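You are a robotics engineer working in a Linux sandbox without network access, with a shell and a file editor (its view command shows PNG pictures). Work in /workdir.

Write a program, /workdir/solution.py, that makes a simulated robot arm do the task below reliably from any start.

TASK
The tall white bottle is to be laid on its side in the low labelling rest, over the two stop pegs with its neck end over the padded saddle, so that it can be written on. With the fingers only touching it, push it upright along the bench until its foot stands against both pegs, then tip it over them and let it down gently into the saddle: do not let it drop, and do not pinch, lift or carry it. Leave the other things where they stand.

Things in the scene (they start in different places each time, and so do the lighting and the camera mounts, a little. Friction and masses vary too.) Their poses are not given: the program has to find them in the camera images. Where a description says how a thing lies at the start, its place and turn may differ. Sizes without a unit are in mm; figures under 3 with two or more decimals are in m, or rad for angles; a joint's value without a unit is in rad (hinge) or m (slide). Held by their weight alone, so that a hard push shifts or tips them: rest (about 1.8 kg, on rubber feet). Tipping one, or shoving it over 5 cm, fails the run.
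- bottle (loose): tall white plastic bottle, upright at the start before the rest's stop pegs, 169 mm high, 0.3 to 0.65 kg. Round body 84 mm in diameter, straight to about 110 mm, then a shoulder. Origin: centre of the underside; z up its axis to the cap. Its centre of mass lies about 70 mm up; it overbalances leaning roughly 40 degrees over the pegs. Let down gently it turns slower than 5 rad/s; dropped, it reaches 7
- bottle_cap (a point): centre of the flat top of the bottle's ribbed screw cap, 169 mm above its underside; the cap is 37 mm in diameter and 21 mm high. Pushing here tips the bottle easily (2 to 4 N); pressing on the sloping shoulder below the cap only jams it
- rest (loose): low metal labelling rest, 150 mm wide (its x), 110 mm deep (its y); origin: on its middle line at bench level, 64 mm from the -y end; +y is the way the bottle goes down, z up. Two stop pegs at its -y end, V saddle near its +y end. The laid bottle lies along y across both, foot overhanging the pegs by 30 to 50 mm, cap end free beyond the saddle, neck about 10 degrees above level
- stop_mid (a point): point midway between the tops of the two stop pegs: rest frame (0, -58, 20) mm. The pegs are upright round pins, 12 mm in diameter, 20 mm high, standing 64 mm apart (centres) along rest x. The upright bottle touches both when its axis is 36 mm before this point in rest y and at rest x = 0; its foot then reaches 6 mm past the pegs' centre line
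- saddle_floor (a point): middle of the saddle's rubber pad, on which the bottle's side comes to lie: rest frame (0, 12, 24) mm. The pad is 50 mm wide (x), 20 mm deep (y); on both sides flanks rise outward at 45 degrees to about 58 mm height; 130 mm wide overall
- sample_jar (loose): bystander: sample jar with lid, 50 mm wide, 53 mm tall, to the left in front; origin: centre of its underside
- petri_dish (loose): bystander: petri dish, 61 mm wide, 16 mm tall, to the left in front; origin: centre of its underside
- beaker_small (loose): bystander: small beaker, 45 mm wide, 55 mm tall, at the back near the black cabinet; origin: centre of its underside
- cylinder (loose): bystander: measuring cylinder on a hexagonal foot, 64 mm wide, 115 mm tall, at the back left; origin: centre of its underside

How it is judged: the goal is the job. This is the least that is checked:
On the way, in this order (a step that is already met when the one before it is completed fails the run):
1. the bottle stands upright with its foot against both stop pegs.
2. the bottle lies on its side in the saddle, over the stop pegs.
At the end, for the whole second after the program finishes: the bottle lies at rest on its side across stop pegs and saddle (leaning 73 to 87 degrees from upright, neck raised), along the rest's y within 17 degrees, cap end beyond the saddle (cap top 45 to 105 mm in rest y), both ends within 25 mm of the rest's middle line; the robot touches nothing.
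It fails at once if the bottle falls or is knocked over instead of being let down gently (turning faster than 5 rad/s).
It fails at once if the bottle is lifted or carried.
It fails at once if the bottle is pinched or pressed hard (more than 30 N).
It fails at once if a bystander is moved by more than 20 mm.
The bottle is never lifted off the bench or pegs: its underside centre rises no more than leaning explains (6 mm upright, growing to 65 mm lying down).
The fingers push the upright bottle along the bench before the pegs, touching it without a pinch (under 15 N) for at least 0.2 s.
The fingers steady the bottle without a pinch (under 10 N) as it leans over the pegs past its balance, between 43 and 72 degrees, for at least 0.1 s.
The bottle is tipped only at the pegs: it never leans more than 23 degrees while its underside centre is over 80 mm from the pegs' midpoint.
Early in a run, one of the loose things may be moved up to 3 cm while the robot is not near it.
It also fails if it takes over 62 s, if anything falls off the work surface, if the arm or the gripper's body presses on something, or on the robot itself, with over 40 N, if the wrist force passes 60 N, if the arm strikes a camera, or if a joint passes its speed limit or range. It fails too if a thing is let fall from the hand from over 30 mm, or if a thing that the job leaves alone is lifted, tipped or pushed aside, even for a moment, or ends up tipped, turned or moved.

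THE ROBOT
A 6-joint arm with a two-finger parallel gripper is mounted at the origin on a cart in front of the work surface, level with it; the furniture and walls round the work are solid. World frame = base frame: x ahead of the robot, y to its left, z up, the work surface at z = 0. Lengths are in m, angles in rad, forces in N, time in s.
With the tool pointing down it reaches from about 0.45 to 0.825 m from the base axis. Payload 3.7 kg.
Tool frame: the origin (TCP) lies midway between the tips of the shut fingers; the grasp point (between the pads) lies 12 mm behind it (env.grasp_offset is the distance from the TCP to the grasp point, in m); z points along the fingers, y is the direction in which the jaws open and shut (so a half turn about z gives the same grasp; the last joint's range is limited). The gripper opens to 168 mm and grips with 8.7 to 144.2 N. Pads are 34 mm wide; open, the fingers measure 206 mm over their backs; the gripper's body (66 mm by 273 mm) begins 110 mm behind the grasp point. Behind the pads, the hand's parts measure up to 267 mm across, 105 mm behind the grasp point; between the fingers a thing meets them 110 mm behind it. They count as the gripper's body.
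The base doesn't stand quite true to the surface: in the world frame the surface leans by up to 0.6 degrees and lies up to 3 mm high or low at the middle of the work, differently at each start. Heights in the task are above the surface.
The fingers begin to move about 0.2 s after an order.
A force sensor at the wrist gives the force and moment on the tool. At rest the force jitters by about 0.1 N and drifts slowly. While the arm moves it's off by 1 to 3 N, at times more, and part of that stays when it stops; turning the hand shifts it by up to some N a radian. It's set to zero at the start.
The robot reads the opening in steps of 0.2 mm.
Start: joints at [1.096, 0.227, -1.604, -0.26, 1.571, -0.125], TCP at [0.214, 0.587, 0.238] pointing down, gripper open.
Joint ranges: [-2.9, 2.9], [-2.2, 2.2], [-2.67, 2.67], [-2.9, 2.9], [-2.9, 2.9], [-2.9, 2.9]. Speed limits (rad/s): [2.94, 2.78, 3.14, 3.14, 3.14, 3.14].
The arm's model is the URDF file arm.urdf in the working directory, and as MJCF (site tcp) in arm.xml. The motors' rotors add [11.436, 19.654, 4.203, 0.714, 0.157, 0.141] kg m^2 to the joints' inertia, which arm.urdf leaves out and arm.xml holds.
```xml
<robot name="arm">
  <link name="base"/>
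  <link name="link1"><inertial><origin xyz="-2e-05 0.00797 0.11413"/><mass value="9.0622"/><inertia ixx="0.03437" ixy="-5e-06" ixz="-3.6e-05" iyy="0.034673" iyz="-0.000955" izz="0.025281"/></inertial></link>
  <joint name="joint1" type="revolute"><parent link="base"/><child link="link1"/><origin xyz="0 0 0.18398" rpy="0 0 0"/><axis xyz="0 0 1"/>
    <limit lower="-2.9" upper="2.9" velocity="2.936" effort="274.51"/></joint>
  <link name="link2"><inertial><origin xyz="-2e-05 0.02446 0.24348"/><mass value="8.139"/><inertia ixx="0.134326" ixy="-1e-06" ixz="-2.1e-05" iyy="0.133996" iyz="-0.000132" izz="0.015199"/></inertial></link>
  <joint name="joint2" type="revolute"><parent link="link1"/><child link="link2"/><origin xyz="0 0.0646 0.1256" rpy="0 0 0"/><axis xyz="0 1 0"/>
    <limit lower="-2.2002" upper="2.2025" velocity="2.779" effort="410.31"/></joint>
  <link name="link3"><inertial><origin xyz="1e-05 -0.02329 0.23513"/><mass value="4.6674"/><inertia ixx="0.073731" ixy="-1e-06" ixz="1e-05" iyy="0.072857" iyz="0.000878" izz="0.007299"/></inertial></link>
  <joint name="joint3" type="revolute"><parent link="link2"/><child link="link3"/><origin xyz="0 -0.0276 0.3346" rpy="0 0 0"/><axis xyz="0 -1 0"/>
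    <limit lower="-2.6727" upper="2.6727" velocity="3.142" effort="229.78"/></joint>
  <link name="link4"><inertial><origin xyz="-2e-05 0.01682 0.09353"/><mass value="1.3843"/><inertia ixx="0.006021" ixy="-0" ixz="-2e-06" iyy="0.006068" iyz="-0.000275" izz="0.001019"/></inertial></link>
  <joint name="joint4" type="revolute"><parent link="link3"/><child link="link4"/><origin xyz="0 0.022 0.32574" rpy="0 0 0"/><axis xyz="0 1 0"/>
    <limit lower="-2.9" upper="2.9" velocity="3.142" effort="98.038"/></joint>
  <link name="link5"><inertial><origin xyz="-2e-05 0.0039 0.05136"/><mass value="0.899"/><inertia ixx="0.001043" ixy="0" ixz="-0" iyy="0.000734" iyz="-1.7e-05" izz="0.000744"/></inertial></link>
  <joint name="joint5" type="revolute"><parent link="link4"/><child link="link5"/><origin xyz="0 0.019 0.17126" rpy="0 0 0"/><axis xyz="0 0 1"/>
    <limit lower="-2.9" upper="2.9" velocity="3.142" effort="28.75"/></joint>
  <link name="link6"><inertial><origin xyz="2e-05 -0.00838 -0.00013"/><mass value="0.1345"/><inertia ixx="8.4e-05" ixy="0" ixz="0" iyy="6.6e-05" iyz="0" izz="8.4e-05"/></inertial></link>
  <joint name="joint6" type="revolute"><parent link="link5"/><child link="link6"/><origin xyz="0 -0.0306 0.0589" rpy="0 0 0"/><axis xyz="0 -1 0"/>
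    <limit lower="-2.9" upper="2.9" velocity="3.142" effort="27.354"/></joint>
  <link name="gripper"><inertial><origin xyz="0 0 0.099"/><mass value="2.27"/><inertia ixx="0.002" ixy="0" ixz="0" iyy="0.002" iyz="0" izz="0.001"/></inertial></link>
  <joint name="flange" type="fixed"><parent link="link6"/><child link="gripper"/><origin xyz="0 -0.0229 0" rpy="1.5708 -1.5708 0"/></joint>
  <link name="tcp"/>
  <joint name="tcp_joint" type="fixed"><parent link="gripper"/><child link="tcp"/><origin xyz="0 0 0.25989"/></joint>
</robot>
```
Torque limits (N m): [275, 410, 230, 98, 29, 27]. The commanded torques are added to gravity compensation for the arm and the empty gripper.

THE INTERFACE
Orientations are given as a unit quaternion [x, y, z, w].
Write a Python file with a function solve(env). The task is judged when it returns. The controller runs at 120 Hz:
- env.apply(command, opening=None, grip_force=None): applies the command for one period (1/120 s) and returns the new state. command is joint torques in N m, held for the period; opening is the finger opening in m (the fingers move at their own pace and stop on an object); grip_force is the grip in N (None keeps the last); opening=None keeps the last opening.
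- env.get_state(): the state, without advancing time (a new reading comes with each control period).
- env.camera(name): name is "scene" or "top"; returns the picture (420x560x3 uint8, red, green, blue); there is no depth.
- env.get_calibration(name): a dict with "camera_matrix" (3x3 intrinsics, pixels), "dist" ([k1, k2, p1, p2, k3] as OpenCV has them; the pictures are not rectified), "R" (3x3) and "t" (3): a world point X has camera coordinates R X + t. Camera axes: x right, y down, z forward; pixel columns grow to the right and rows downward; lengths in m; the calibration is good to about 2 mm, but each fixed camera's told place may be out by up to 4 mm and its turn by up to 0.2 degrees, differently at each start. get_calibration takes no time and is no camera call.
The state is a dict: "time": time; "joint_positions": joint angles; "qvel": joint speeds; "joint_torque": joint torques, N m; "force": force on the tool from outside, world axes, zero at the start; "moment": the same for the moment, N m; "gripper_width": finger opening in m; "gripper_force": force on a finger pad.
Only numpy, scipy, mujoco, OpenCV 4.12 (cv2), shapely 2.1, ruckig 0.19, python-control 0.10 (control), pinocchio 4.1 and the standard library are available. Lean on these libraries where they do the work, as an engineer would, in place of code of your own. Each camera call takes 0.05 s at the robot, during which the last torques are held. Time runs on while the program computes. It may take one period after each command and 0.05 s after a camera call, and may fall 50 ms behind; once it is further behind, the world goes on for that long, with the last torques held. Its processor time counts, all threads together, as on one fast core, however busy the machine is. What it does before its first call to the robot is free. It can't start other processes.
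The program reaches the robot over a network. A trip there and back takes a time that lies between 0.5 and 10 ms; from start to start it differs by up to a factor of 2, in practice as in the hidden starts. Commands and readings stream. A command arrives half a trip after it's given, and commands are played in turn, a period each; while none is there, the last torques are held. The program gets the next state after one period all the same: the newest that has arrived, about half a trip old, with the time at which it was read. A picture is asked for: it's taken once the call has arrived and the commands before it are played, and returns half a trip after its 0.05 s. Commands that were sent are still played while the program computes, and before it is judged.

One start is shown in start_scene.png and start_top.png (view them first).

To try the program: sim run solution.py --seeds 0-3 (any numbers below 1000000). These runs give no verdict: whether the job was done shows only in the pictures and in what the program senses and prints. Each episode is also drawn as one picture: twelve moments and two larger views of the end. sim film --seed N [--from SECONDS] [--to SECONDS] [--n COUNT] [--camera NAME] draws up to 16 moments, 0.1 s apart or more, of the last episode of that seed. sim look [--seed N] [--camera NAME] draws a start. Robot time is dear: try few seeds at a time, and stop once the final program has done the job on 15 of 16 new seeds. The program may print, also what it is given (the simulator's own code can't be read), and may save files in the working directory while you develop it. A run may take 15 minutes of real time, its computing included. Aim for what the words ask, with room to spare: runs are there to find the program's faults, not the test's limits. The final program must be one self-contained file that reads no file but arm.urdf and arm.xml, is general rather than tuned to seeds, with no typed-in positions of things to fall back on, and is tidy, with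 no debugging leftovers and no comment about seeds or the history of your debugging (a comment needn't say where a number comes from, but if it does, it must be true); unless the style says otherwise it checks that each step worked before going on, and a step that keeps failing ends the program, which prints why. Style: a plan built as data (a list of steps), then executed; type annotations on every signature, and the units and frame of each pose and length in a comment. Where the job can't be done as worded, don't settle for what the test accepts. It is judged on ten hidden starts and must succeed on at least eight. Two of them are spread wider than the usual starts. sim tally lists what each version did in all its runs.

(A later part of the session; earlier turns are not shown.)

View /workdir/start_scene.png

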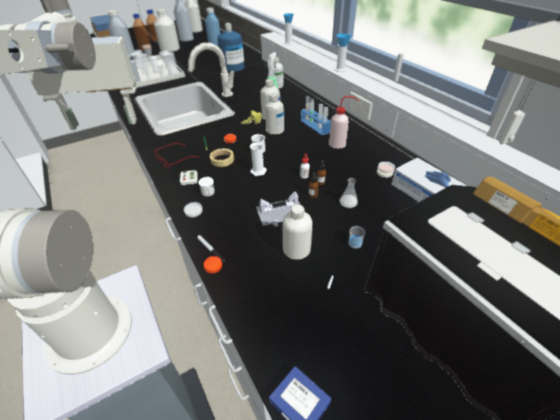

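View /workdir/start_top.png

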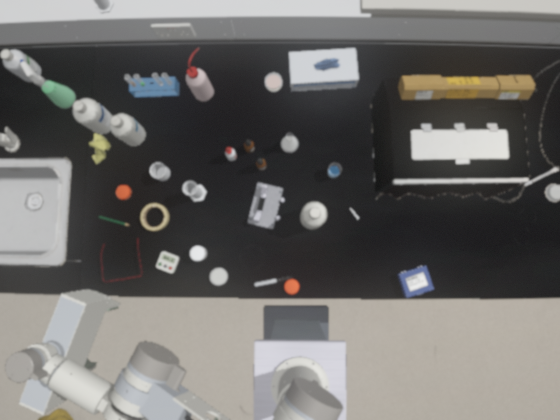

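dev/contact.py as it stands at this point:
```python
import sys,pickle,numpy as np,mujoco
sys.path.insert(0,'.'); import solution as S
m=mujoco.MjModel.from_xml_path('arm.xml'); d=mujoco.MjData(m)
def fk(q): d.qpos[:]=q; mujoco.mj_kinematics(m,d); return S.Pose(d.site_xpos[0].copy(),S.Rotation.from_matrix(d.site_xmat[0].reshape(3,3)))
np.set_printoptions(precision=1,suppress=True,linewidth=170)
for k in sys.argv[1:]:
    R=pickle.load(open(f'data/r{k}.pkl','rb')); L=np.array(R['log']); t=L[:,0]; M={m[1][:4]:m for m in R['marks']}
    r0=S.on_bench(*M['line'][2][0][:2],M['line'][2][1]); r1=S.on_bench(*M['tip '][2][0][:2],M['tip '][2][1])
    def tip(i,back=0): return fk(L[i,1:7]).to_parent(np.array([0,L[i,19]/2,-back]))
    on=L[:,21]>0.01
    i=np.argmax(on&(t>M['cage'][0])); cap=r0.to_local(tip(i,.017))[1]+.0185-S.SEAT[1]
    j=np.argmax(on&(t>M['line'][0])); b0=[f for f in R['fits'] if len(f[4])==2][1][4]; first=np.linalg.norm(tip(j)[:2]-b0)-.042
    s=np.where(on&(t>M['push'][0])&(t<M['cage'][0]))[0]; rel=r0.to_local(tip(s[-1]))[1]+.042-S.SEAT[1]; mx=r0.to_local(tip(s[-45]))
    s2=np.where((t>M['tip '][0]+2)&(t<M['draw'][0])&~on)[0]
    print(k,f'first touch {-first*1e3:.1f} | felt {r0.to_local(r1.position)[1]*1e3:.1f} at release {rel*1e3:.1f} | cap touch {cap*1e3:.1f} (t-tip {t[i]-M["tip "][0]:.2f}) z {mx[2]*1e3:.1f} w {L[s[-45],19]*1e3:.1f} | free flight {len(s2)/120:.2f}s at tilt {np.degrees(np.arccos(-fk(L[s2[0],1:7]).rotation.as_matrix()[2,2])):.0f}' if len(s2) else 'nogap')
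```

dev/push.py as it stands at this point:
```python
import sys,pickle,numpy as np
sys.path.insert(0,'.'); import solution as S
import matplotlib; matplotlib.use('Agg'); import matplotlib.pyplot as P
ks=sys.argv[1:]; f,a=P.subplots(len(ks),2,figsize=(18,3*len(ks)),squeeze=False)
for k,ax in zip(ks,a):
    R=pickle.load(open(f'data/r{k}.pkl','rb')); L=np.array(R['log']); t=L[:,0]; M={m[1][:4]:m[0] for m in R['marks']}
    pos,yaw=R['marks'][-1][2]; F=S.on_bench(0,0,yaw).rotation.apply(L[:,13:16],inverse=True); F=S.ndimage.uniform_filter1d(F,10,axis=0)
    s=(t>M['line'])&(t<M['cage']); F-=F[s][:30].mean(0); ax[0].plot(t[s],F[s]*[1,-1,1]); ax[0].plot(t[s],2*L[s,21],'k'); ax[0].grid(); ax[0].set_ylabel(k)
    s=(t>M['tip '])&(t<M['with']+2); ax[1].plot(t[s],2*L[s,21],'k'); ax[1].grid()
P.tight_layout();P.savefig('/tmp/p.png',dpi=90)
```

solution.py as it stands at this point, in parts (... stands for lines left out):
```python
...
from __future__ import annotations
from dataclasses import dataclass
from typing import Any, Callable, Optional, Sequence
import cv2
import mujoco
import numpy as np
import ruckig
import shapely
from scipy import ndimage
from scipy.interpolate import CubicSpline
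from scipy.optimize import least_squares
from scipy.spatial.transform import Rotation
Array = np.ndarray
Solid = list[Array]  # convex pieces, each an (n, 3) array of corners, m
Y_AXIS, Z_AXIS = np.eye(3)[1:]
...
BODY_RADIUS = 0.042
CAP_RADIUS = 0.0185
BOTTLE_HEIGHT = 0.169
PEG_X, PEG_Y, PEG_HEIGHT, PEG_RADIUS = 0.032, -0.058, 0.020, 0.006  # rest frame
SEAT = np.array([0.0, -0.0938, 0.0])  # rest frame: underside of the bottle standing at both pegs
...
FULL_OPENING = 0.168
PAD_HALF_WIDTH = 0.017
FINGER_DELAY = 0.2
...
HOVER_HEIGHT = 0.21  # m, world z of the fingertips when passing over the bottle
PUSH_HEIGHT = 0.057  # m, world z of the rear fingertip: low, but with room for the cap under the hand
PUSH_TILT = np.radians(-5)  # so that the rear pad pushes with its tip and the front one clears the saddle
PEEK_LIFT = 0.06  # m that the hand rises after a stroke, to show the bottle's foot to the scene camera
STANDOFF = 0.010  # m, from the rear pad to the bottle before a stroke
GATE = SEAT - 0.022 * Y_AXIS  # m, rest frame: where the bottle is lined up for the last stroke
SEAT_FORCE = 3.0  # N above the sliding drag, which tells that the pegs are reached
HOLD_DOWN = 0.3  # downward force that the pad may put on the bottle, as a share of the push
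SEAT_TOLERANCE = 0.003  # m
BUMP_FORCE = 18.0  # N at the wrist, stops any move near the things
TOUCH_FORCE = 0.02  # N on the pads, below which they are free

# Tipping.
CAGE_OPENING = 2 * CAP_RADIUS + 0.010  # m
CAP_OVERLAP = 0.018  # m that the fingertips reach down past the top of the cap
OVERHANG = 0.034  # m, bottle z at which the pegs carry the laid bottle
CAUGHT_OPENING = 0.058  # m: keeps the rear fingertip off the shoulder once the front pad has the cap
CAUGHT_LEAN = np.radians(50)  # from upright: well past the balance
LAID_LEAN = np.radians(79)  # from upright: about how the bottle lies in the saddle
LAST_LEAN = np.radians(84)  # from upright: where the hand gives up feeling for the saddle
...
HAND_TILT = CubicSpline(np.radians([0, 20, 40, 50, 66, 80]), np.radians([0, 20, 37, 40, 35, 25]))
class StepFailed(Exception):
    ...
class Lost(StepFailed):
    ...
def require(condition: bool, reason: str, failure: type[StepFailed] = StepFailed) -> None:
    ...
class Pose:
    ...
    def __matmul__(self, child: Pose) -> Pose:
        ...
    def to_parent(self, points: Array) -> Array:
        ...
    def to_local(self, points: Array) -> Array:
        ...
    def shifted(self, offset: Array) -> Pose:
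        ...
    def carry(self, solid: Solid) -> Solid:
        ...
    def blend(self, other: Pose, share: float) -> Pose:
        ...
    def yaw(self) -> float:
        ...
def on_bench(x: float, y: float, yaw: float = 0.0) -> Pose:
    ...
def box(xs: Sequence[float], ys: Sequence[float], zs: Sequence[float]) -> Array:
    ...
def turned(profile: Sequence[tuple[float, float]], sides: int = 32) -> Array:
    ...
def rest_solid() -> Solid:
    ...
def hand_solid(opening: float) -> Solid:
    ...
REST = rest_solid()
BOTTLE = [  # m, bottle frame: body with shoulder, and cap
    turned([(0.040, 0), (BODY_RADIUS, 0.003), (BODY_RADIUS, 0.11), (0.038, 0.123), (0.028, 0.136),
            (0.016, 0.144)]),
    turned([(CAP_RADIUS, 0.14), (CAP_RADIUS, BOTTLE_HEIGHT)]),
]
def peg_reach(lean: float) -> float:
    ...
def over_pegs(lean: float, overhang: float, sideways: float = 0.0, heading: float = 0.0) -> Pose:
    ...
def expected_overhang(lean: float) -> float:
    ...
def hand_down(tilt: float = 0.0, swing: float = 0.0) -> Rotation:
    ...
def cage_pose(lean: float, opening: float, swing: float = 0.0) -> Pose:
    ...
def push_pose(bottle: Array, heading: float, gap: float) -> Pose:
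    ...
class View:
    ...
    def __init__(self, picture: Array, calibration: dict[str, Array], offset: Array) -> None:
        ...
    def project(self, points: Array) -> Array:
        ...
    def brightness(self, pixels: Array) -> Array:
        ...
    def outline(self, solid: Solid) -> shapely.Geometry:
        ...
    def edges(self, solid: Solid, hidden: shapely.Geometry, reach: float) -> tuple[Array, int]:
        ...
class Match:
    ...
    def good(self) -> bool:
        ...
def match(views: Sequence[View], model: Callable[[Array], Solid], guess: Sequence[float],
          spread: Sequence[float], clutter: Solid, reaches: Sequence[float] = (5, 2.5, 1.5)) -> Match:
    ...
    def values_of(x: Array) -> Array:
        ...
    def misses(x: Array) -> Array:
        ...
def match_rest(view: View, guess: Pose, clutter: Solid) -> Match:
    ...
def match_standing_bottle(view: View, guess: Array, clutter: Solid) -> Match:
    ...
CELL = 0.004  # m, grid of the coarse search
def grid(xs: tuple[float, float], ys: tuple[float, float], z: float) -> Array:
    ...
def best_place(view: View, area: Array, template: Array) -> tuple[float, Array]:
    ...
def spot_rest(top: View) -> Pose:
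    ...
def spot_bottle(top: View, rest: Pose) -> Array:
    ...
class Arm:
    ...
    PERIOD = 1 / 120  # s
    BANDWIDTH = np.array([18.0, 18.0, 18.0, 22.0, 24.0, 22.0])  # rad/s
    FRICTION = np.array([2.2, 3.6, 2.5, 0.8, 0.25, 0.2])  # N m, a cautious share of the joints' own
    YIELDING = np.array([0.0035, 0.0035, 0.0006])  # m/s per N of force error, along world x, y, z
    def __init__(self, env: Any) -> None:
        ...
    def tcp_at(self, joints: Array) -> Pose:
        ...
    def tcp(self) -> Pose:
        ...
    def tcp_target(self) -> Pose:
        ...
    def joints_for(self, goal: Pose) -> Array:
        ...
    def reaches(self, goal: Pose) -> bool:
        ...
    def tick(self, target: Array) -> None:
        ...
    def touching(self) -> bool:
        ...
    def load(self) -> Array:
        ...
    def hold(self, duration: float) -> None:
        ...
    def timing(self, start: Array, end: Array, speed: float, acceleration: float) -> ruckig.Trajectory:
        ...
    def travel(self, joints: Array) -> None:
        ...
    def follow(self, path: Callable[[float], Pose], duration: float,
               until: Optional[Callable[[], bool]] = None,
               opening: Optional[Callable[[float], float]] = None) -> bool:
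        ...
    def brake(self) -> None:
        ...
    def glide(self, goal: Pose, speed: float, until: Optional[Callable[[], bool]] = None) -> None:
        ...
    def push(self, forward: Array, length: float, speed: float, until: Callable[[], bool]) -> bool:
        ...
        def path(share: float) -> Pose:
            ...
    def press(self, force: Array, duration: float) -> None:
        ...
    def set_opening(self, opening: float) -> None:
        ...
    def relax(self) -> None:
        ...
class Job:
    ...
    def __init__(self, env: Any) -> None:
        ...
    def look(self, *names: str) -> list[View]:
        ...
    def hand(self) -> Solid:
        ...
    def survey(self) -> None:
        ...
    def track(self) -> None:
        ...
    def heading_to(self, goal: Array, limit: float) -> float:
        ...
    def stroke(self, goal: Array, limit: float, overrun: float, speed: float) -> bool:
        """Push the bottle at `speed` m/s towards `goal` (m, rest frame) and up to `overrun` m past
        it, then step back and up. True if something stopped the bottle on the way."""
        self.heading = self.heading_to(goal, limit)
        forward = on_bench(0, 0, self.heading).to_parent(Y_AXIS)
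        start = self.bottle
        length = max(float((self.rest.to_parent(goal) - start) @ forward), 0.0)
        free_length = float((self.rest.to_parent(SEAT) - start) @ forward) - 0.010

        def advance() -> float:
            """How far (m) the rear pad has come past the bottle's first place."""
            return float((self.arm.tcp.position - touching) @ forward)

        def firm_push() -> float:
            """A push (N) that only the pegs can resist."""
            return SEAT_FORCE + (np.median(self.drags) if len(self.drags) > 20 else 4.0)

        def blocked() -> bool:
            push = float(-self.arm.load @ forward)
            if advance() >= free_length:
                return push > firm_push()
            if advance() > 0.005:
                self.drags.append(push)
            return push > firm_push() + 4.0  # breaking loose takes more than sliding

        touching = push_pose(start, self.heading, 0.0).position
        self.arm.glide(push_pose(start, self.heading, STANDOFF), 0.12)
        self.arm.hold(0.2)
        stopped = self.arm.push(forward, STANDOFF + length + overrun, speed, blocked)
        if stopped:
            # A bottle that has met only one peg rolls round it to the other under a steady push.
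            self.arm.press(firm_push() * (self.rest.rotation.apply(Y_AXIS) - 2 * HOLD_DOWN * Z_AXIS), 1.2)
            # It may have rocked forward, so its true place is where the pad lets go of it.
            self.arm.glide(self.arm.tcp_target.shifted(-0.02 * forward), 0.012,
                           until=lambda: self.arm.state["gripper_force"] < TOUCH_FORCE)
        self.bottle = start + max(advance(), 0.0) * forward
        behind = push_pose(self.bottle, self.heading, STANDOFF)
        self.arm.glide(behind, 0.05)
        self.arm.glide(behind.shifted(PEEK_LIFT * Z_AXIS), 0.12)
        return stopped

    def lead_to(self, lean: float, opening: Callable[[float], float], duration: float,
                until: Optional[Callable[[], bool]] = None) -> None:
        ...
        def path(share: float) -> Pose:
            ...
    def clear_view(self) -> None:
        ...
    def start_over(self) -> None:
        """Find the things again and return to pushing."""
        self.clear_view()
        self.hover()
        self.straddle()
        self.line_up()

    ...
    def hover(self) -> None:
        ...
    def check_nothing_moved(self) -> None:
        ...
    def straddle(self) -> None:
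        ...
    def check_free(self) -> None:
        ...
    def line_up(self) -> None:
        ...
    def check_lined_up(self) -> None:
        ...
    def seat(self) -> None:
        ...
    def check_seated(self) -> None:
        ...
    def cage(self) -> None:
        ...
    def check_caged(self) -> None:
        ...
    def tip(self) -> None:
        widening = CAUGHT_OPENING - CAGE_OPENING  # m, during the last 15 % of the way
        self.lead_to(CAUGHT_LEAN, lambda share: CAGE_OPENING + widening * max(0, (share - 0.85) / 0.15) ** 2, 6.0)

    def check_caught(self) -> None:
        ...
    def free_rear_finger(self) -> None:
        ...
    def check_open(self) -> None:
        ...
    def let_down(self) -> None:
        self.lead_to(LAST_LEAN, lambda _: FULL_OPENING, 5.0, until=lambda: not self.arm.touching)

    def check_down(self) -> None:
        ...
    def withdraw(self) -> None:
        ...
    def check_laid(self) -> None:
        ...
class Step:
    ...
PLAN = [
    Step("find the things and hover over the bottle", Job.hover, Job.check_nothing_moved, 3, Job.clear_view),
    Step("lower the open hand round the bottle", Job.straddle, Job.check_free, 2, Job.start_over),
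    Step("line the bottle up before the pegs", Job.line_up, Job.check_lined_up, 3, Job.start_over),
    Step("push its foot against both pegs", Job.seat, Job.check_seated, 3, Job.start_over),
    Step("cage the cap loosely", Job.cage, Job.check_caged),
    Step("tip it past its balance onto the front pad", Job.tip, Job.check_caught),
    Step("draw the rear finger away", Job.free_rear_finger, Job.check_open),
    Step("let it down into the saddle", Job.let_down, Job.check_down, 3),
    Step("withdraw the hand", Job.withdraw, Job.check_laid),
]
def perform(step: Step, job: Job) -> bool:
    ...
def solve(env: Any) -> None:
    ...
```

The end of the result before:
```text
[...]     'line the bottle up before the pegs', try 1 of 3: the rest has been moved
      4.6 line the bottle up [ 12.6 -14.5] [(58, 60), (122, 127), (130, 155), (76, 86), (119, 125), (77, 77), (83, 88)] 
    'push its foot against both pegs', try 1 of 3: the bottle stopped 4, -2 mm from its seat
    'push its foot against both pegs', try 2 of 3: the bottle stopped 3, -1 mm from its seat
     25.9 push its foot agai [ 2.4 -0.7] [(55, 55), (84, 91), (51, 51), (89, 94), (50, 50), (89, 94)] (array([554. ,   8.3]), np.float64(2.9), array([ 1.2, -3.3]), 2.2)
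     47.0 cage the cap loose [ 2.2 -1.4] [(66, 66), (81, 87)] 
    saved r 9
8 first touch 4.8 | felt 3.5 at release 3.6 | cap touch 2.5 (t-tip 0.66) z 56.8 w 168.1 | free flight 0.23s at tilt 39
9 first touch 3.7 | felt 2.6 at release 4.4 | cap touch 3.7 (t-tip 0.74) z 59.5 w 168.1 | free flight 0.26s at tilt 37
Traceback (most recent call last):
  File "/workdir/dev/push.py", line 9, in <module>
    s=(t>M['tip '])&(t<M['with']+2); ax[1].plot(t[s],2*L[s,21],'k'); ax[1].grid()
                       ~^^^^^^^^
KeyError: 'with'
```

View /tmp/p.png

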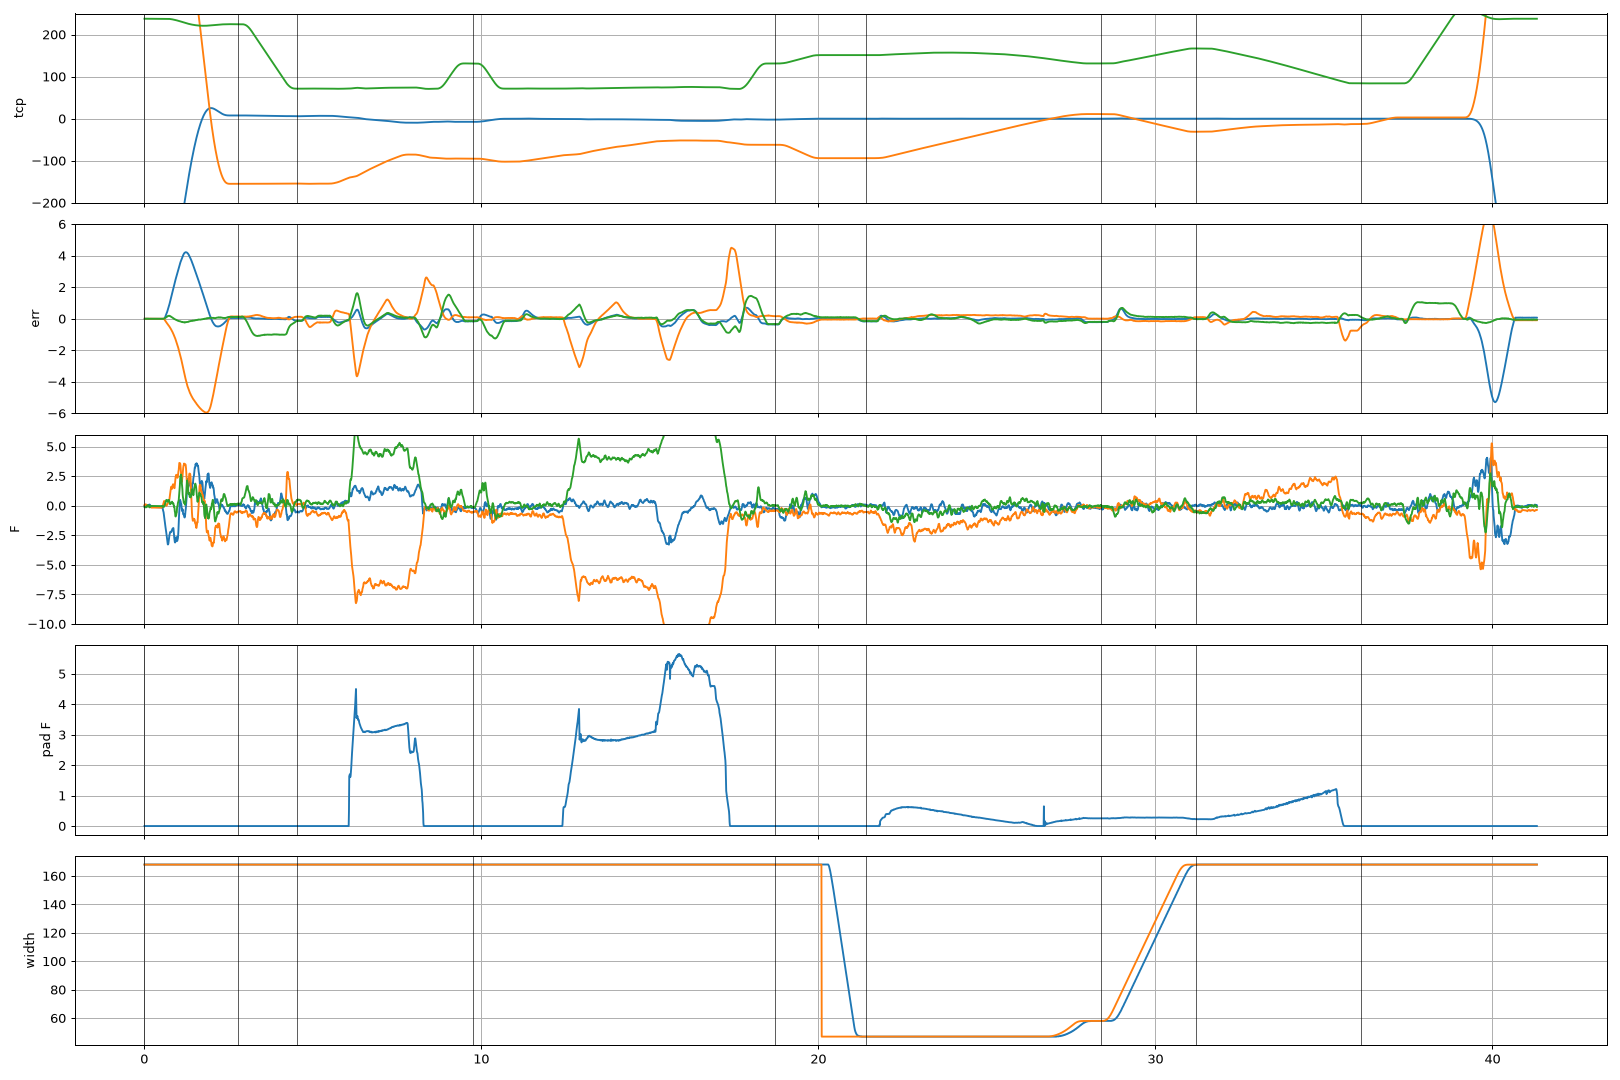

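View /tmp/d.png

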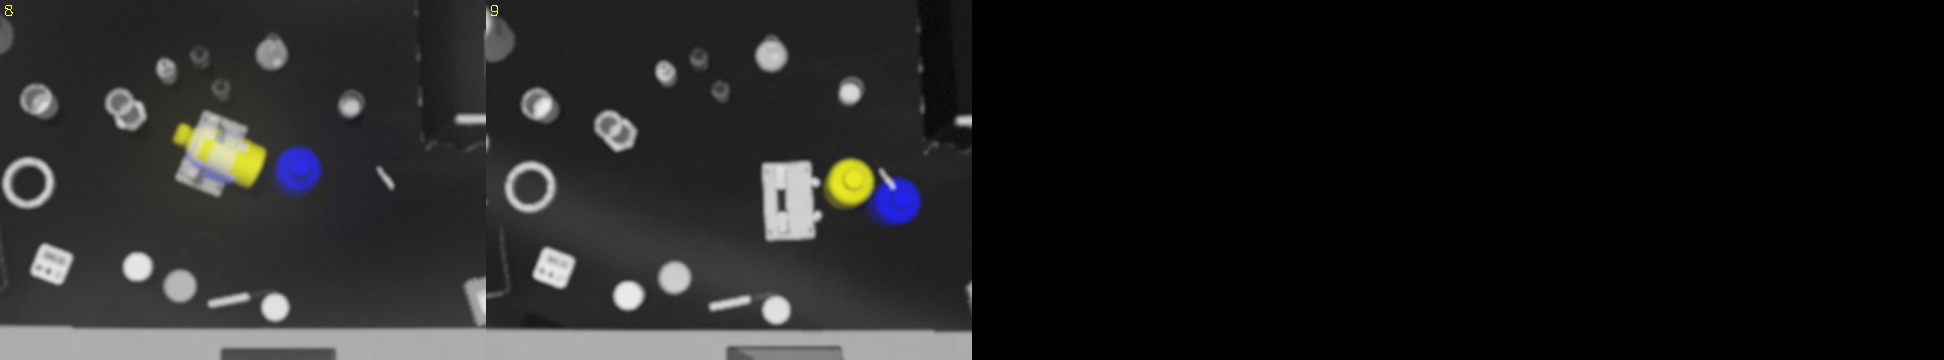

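```bash
cd /workdir; python dev/show.py 9; python - <<'E'
import pickle,numpy as np
np.set_printoptions(precision=1,suppress=True)
R=pickle.load(open('data/r9.pkl','rb'))
for f in R['fits']: print(R['pics'][f[0]-1][:2],f[4]*[1e3,1e3,57.3][:len(f[4])],f[5],f[6],f[1][0][1]*1e3)
E
```

View /tmp/p.png

View /tmp/z.png

```text
(0.2083, 'scene') [553.    6.2   2.9] 132 155 [0. 0. 0.]
(0.2083, 'scene') [ 543.9 -193.4] 77 88 [0. 0. 0.]
(0.2083, 'scene') [555.3   5.    3. ] 165 170 [0. 0. 0.]
(2.8, 'scene') [ 544.5 -193.4] 115 129 [ 1.2 -0.6 -0. ]
(2.8, 'scene') [554.1   5.7   3. ] 163 170 [ 1.2 -0.6 -0. ]
(10.9417, 'scene') [ 579.6 -109.6] 58 60 [ 1.2 -0.6 -0. ]
(10.9417, 'scene') [553.9   5.6   3.1] 122 127 [ 1.2 -0.6 -0. ]
(14.3583, 'scene') [553.1   6.3   3. ] 130 155 [0. 0. 0.]
(14.3583, 'scene') [ 579.7 -107.9] 76 86 [0. 0. 0.]
(14.3583, 'scene') [555.2   4.9   2.9] 119 125 [0. 0. 0.]
(25.9, 'scene') [ 572.2 -101.9] 77 77 [ 1.1 -0.7 -0. ]
(25.9, 'scene') [554.5   5.5   2.7] 83 88 [ 1.1 -0.7 -0. ]
(33.6167, 'scene') [562.7 -90.2] 55 55 [ 1.1 -0.7 -0. ]
(33.6167, 'scene') [554.6   5.4   2.7] 84 91 [ 1.1 -0.7 -0. ]
(40.3, 'scene') [562.1 -89.3] 51 51 [ 1.1 -0.7 -0. ]
(40.3, 'scene') [554.3   5.5   3.2] 89 94 [ 1.1 -0.7 -0. ]
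(46.9917, 'scene') [561.3 -88.7] 50 50 [ 1.1 -0.7 -0. ]
(46.9917, 'scene') [554.2   5.4   3.2] 89 94 [ 1.1 -0.7 -0. ]
(49.4583, 'scene') [561.1 -86.7] 66 66 [ 1.2 -3.3 -0. ]
(49.4583, 'scene') [554.4   8.1   2.8] 81 87 [ 1.2 -3.3 -0. ]
```

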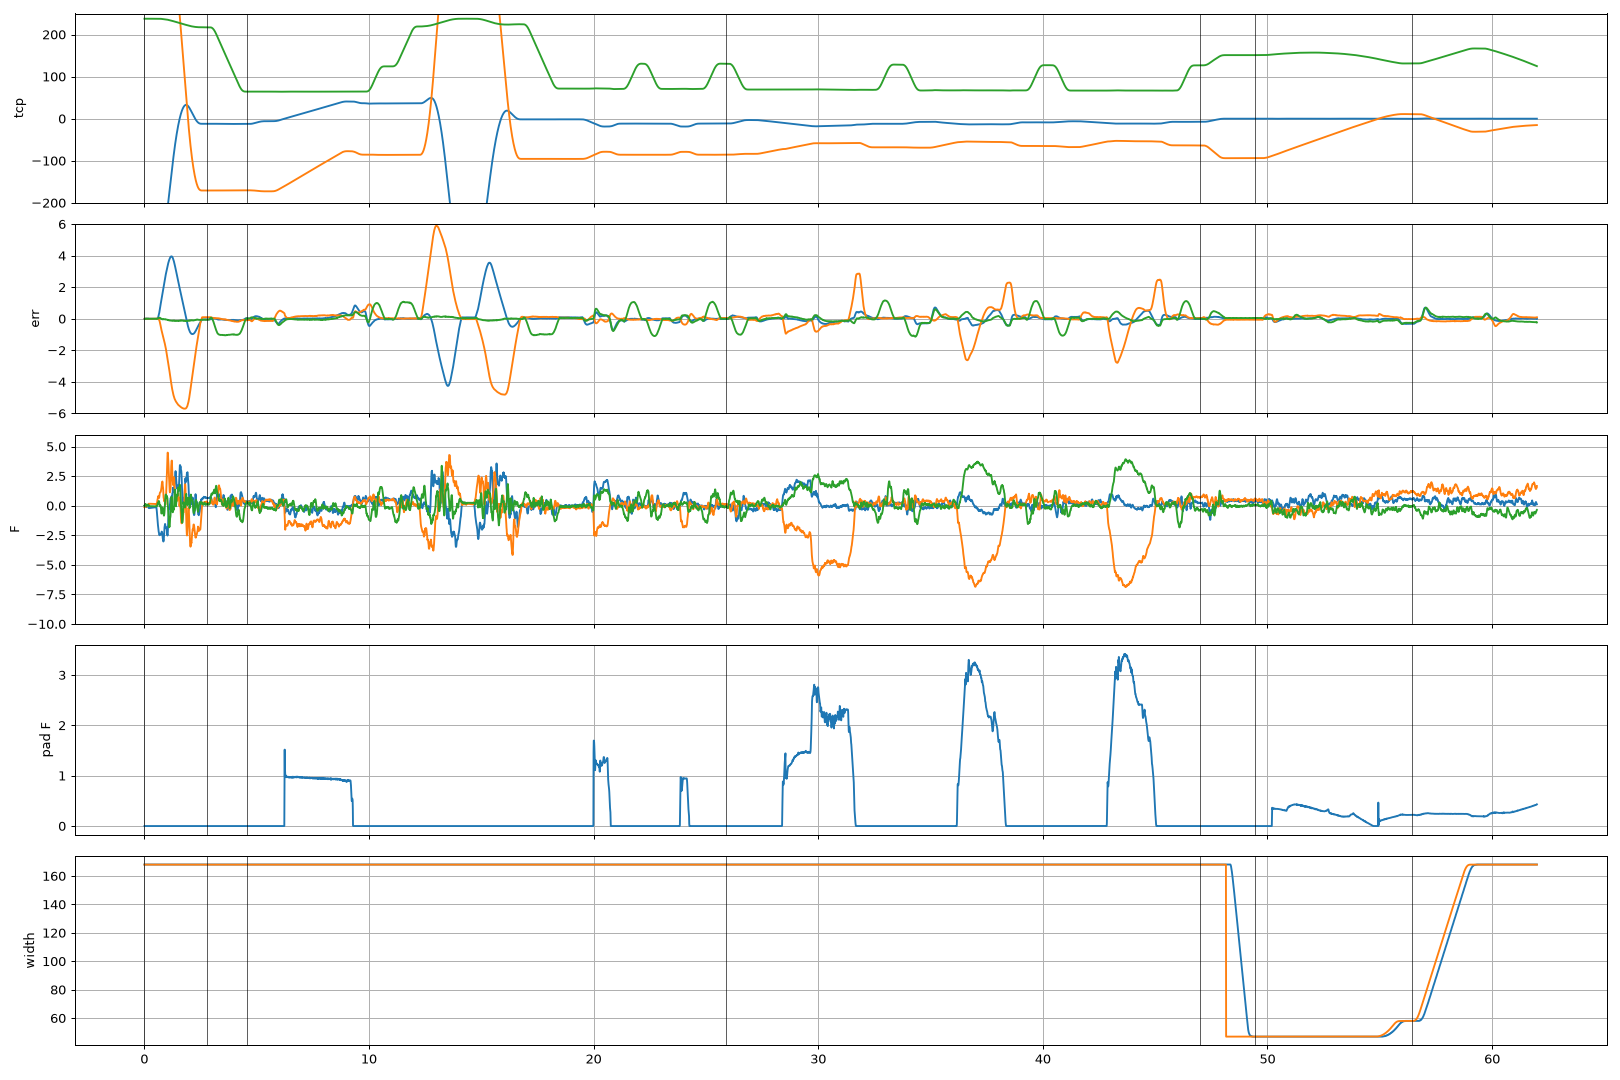

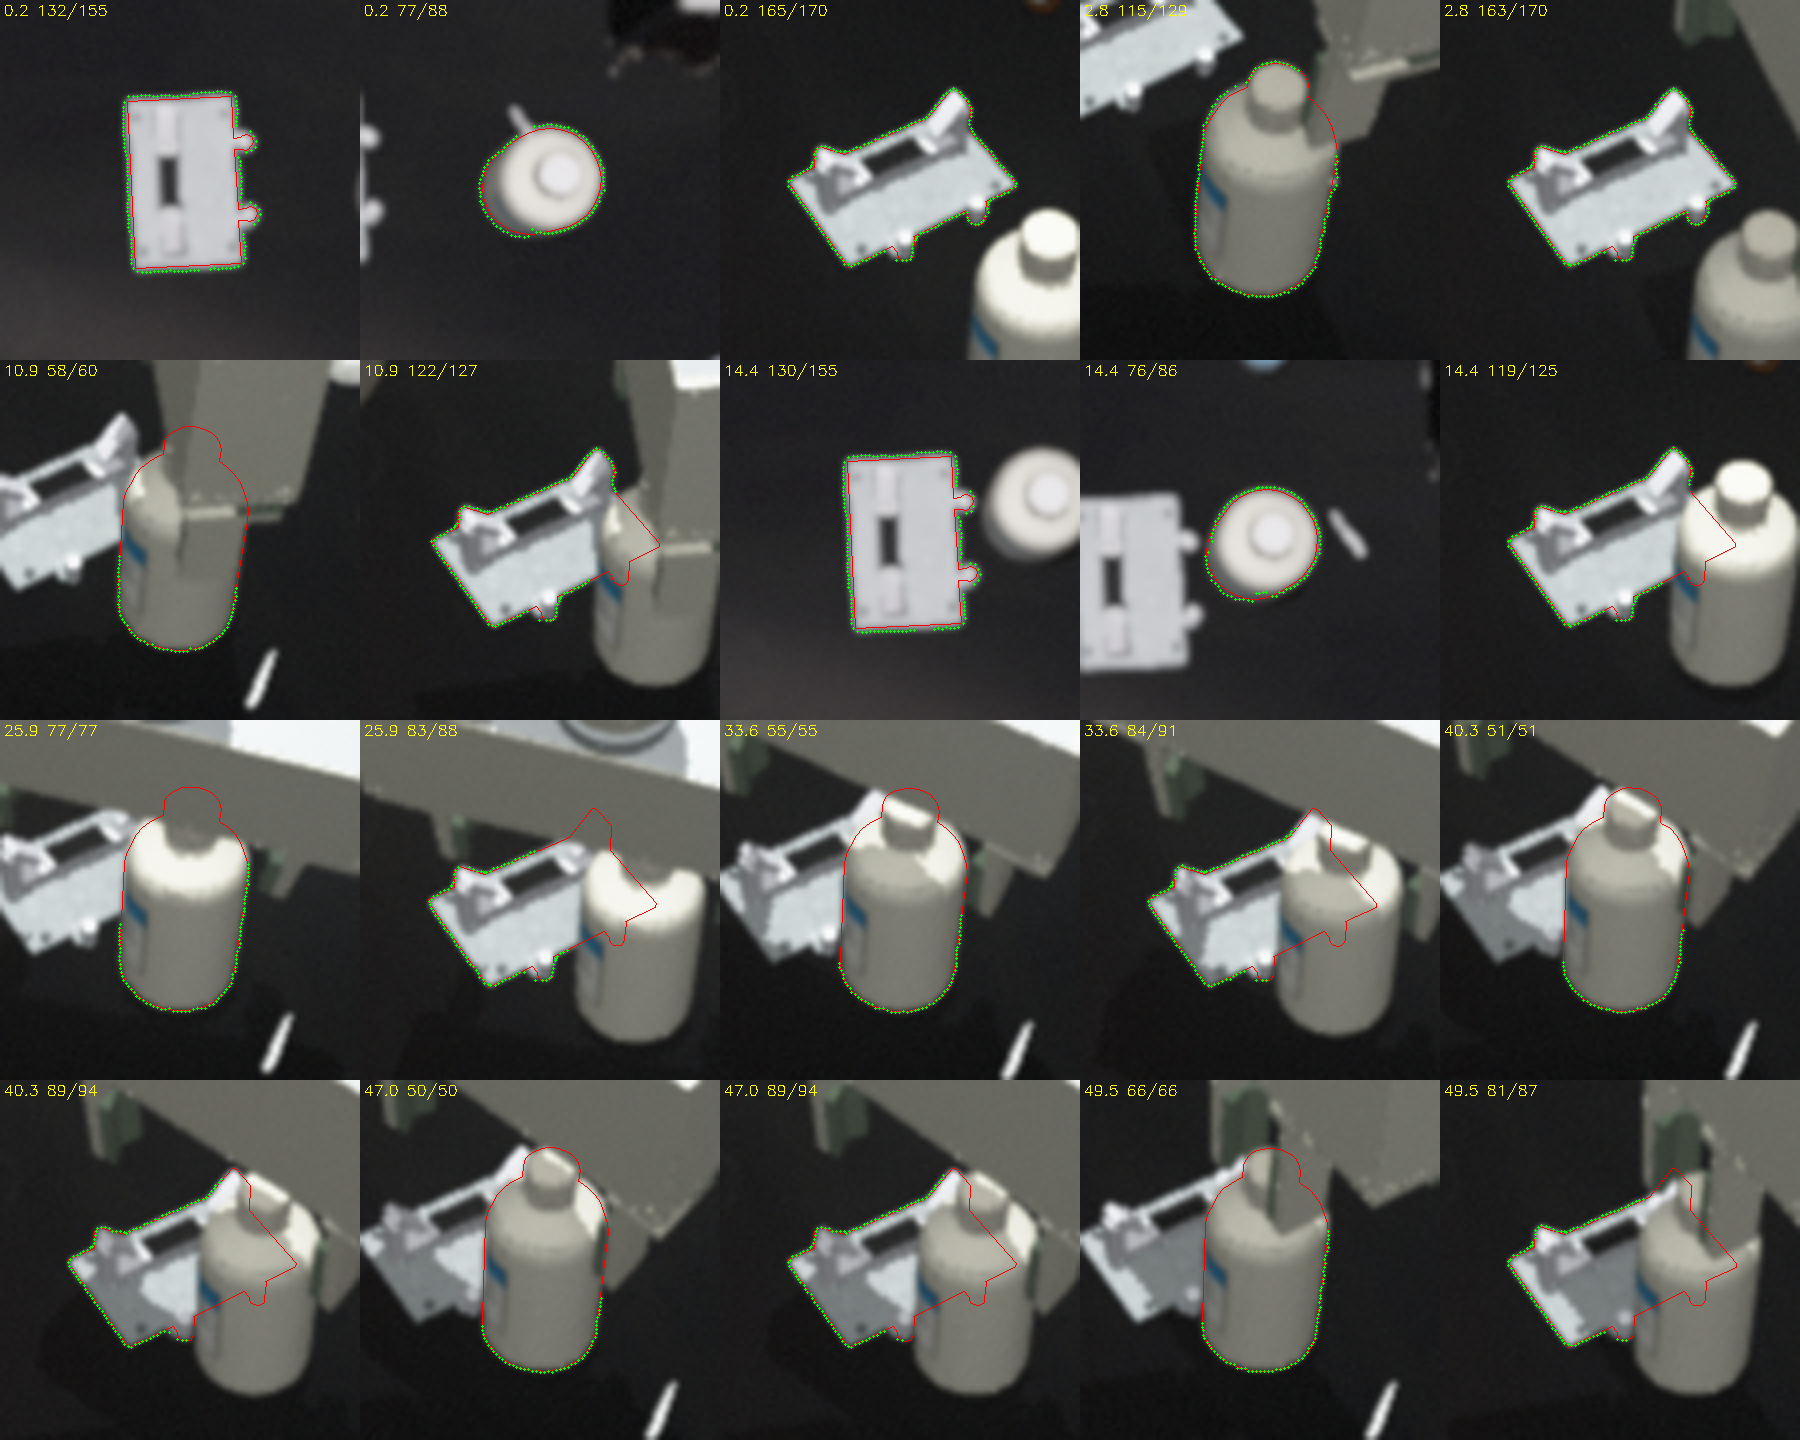

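```bash
cd /workdir; python - <<'E'
s=open('solution.py').read()
def rep(a,b):
    global s
    assert s.count(a)==1,(s.count(a),a); s=s.replace(a,b)
a=s.index("            # A bottle that has met only"); b=s.index("            # It may have rocked")
s=s[:a]+'''            # A bottle that has met only one peg rolls round it to the other when the push sways.
            for sway in (SEAT_SWAY, -SEAT_SWAY):
                along = on_bench(0, 0, (self.heading + self.rest.yaw) / 2 + sway).to_parent(Y_AXIS)
                self.arm.press(firm_push() * (along - 1.5 * HOLD_DOWN * Z_AXIS), 1.0)
'''+s[b:]
rep("SEAT_TOLERANCE = 0.003","SEAT_SWAY = np.radians(25)  # of the push against the pegs, to either side\nSEAT_TOLERANCE = 0.003")
rep('''        self.straddle()
        self.line_up()
''','''        self.straddle()
''')
rep("** 2, 6.0)","** 2, 5.0)"); rep("FULL_OPENING, 5.0, until","FULL_OPENING, 4.5, until")
open('solution.py','w').write(s)
E
cat > dev/faultC.py <<'E'

_seat=Job.seat; _n=[0]
def _bad(self):
    _n[0]+=1
    if _n[0]==1: self.touched_pegs=self.stroke(SEAT+np.array([.006,0,0]),np.radians(30),.022,.012)
    else: _seat(self)
PLAN[3]=Step(PLAN[3].name,_bad,PLAN[3].check,3,PLAN[3].when_lost)
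E
for p in "B 115" "C 138"; do set -- $p; cat solution.py dev/tail.py dev/fault$1.py > dev/fault.py; sim run dev/fault.py --seeds $2 | grep -v -e 'draw the' -e 'tip it' -e 'lower the' -e '^1 run' -e drawn; done; python dev/contact.py 10 11; python dev/push.py 10 11
```

View /tmp/p.png

```text
seed 115: ran (53.5 s, 0.38 s of it while the program computed)
  peaks (forces smoothed over 0.04 s; joint_speed as a share of its limit): {'wrist_N': 6.43, 'joint_speed': 0.41}
  printed:
      0.0 find the things an [ -20.  -104.5] [(132, 155), (77, 88), (165, 170), (115, 129), (163, 170)] (array([554.2,   5.6]), np.float64(3.0), array([ 1.2, -0.6]), 0.0)
    'line the bottle up before the pegs', try 1 of 3: the rest has been moved
      4.6 line the bottle up [ 12.6 -14.6] [(58, 60), (122, 127), (130, 155), (76, 86), (119, 125), (77, 77), (82, 88)] 
     22.4 push its foot agai [0.2 0.9] [(54, 54), (84, 90)] (array([553.9,  10.7]), np.float64(2.9), array([ 1.3, -5.7]), 2.1)
     30.9 cage the cap loose [0.2 1. ] [(64, 64), (79, 85)] 
     42.6 let it down into t [0.2 1. ] [] lean 77.4 swing 0
    the bottle leans 77 deg, foot at x -1, y -98 mm, cap at x 5, y 66 mm in the rest's frame
    Done: the bottle lies in the rest.
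    saved r 10
seed 138: ran (43.08 s, 0.21 s of it while the program computed)
  peaks (forces smoothed over 0.04 s; joint_speed as a share of its limit): {'wrist_N': 11.49, 'joint_speed': 0.41}
  printed:
      0.0 find the things an [ 14.  -81.2] [(133, 153), (89, 89), (153, 159), (101, 147), (154, 159)] (array([649. ,  44.4]), np.float64(6.8), array([-2.7,  0.7]), 0.0)
      4.5 line the bottle up [  1.3 -30.1] [(64, 65), (97, 101)] 
      9.7 push its foot agai [ 2.9 -1.7] [(47, 47), (83, 88)] (array([648.6,  47.1]), np.float64(6.8), array([-2.3, -2. ]), 5.9)
     20.4 cage the cap loose [ 3.7 -1.2] [(63, 63), (85, 89)] 
     31.9 let it down into t [ 3.7 -1.2] [] lean 79.5 swing 0
    the bottle leans 77 deg, foot at x -2, y -100 mm, cap at x 5, y 64 mm in the rest's frame
    Done: the bottle lies in the rest.
    saved r 11
10 first touch 3.7 | felt 5.1 at release 9.8 | cap touch 5.6 (t-tip 0.67) z 61.3 w 168.1 | free flight 0.24s at tilt 36
11 first touch 4.3 | felt 2.7 at release 5.0 | cap touch 2.8 (t-tip 0.66) z 65.2 w 168.1 | free flight 0.23s at tilt 38
```

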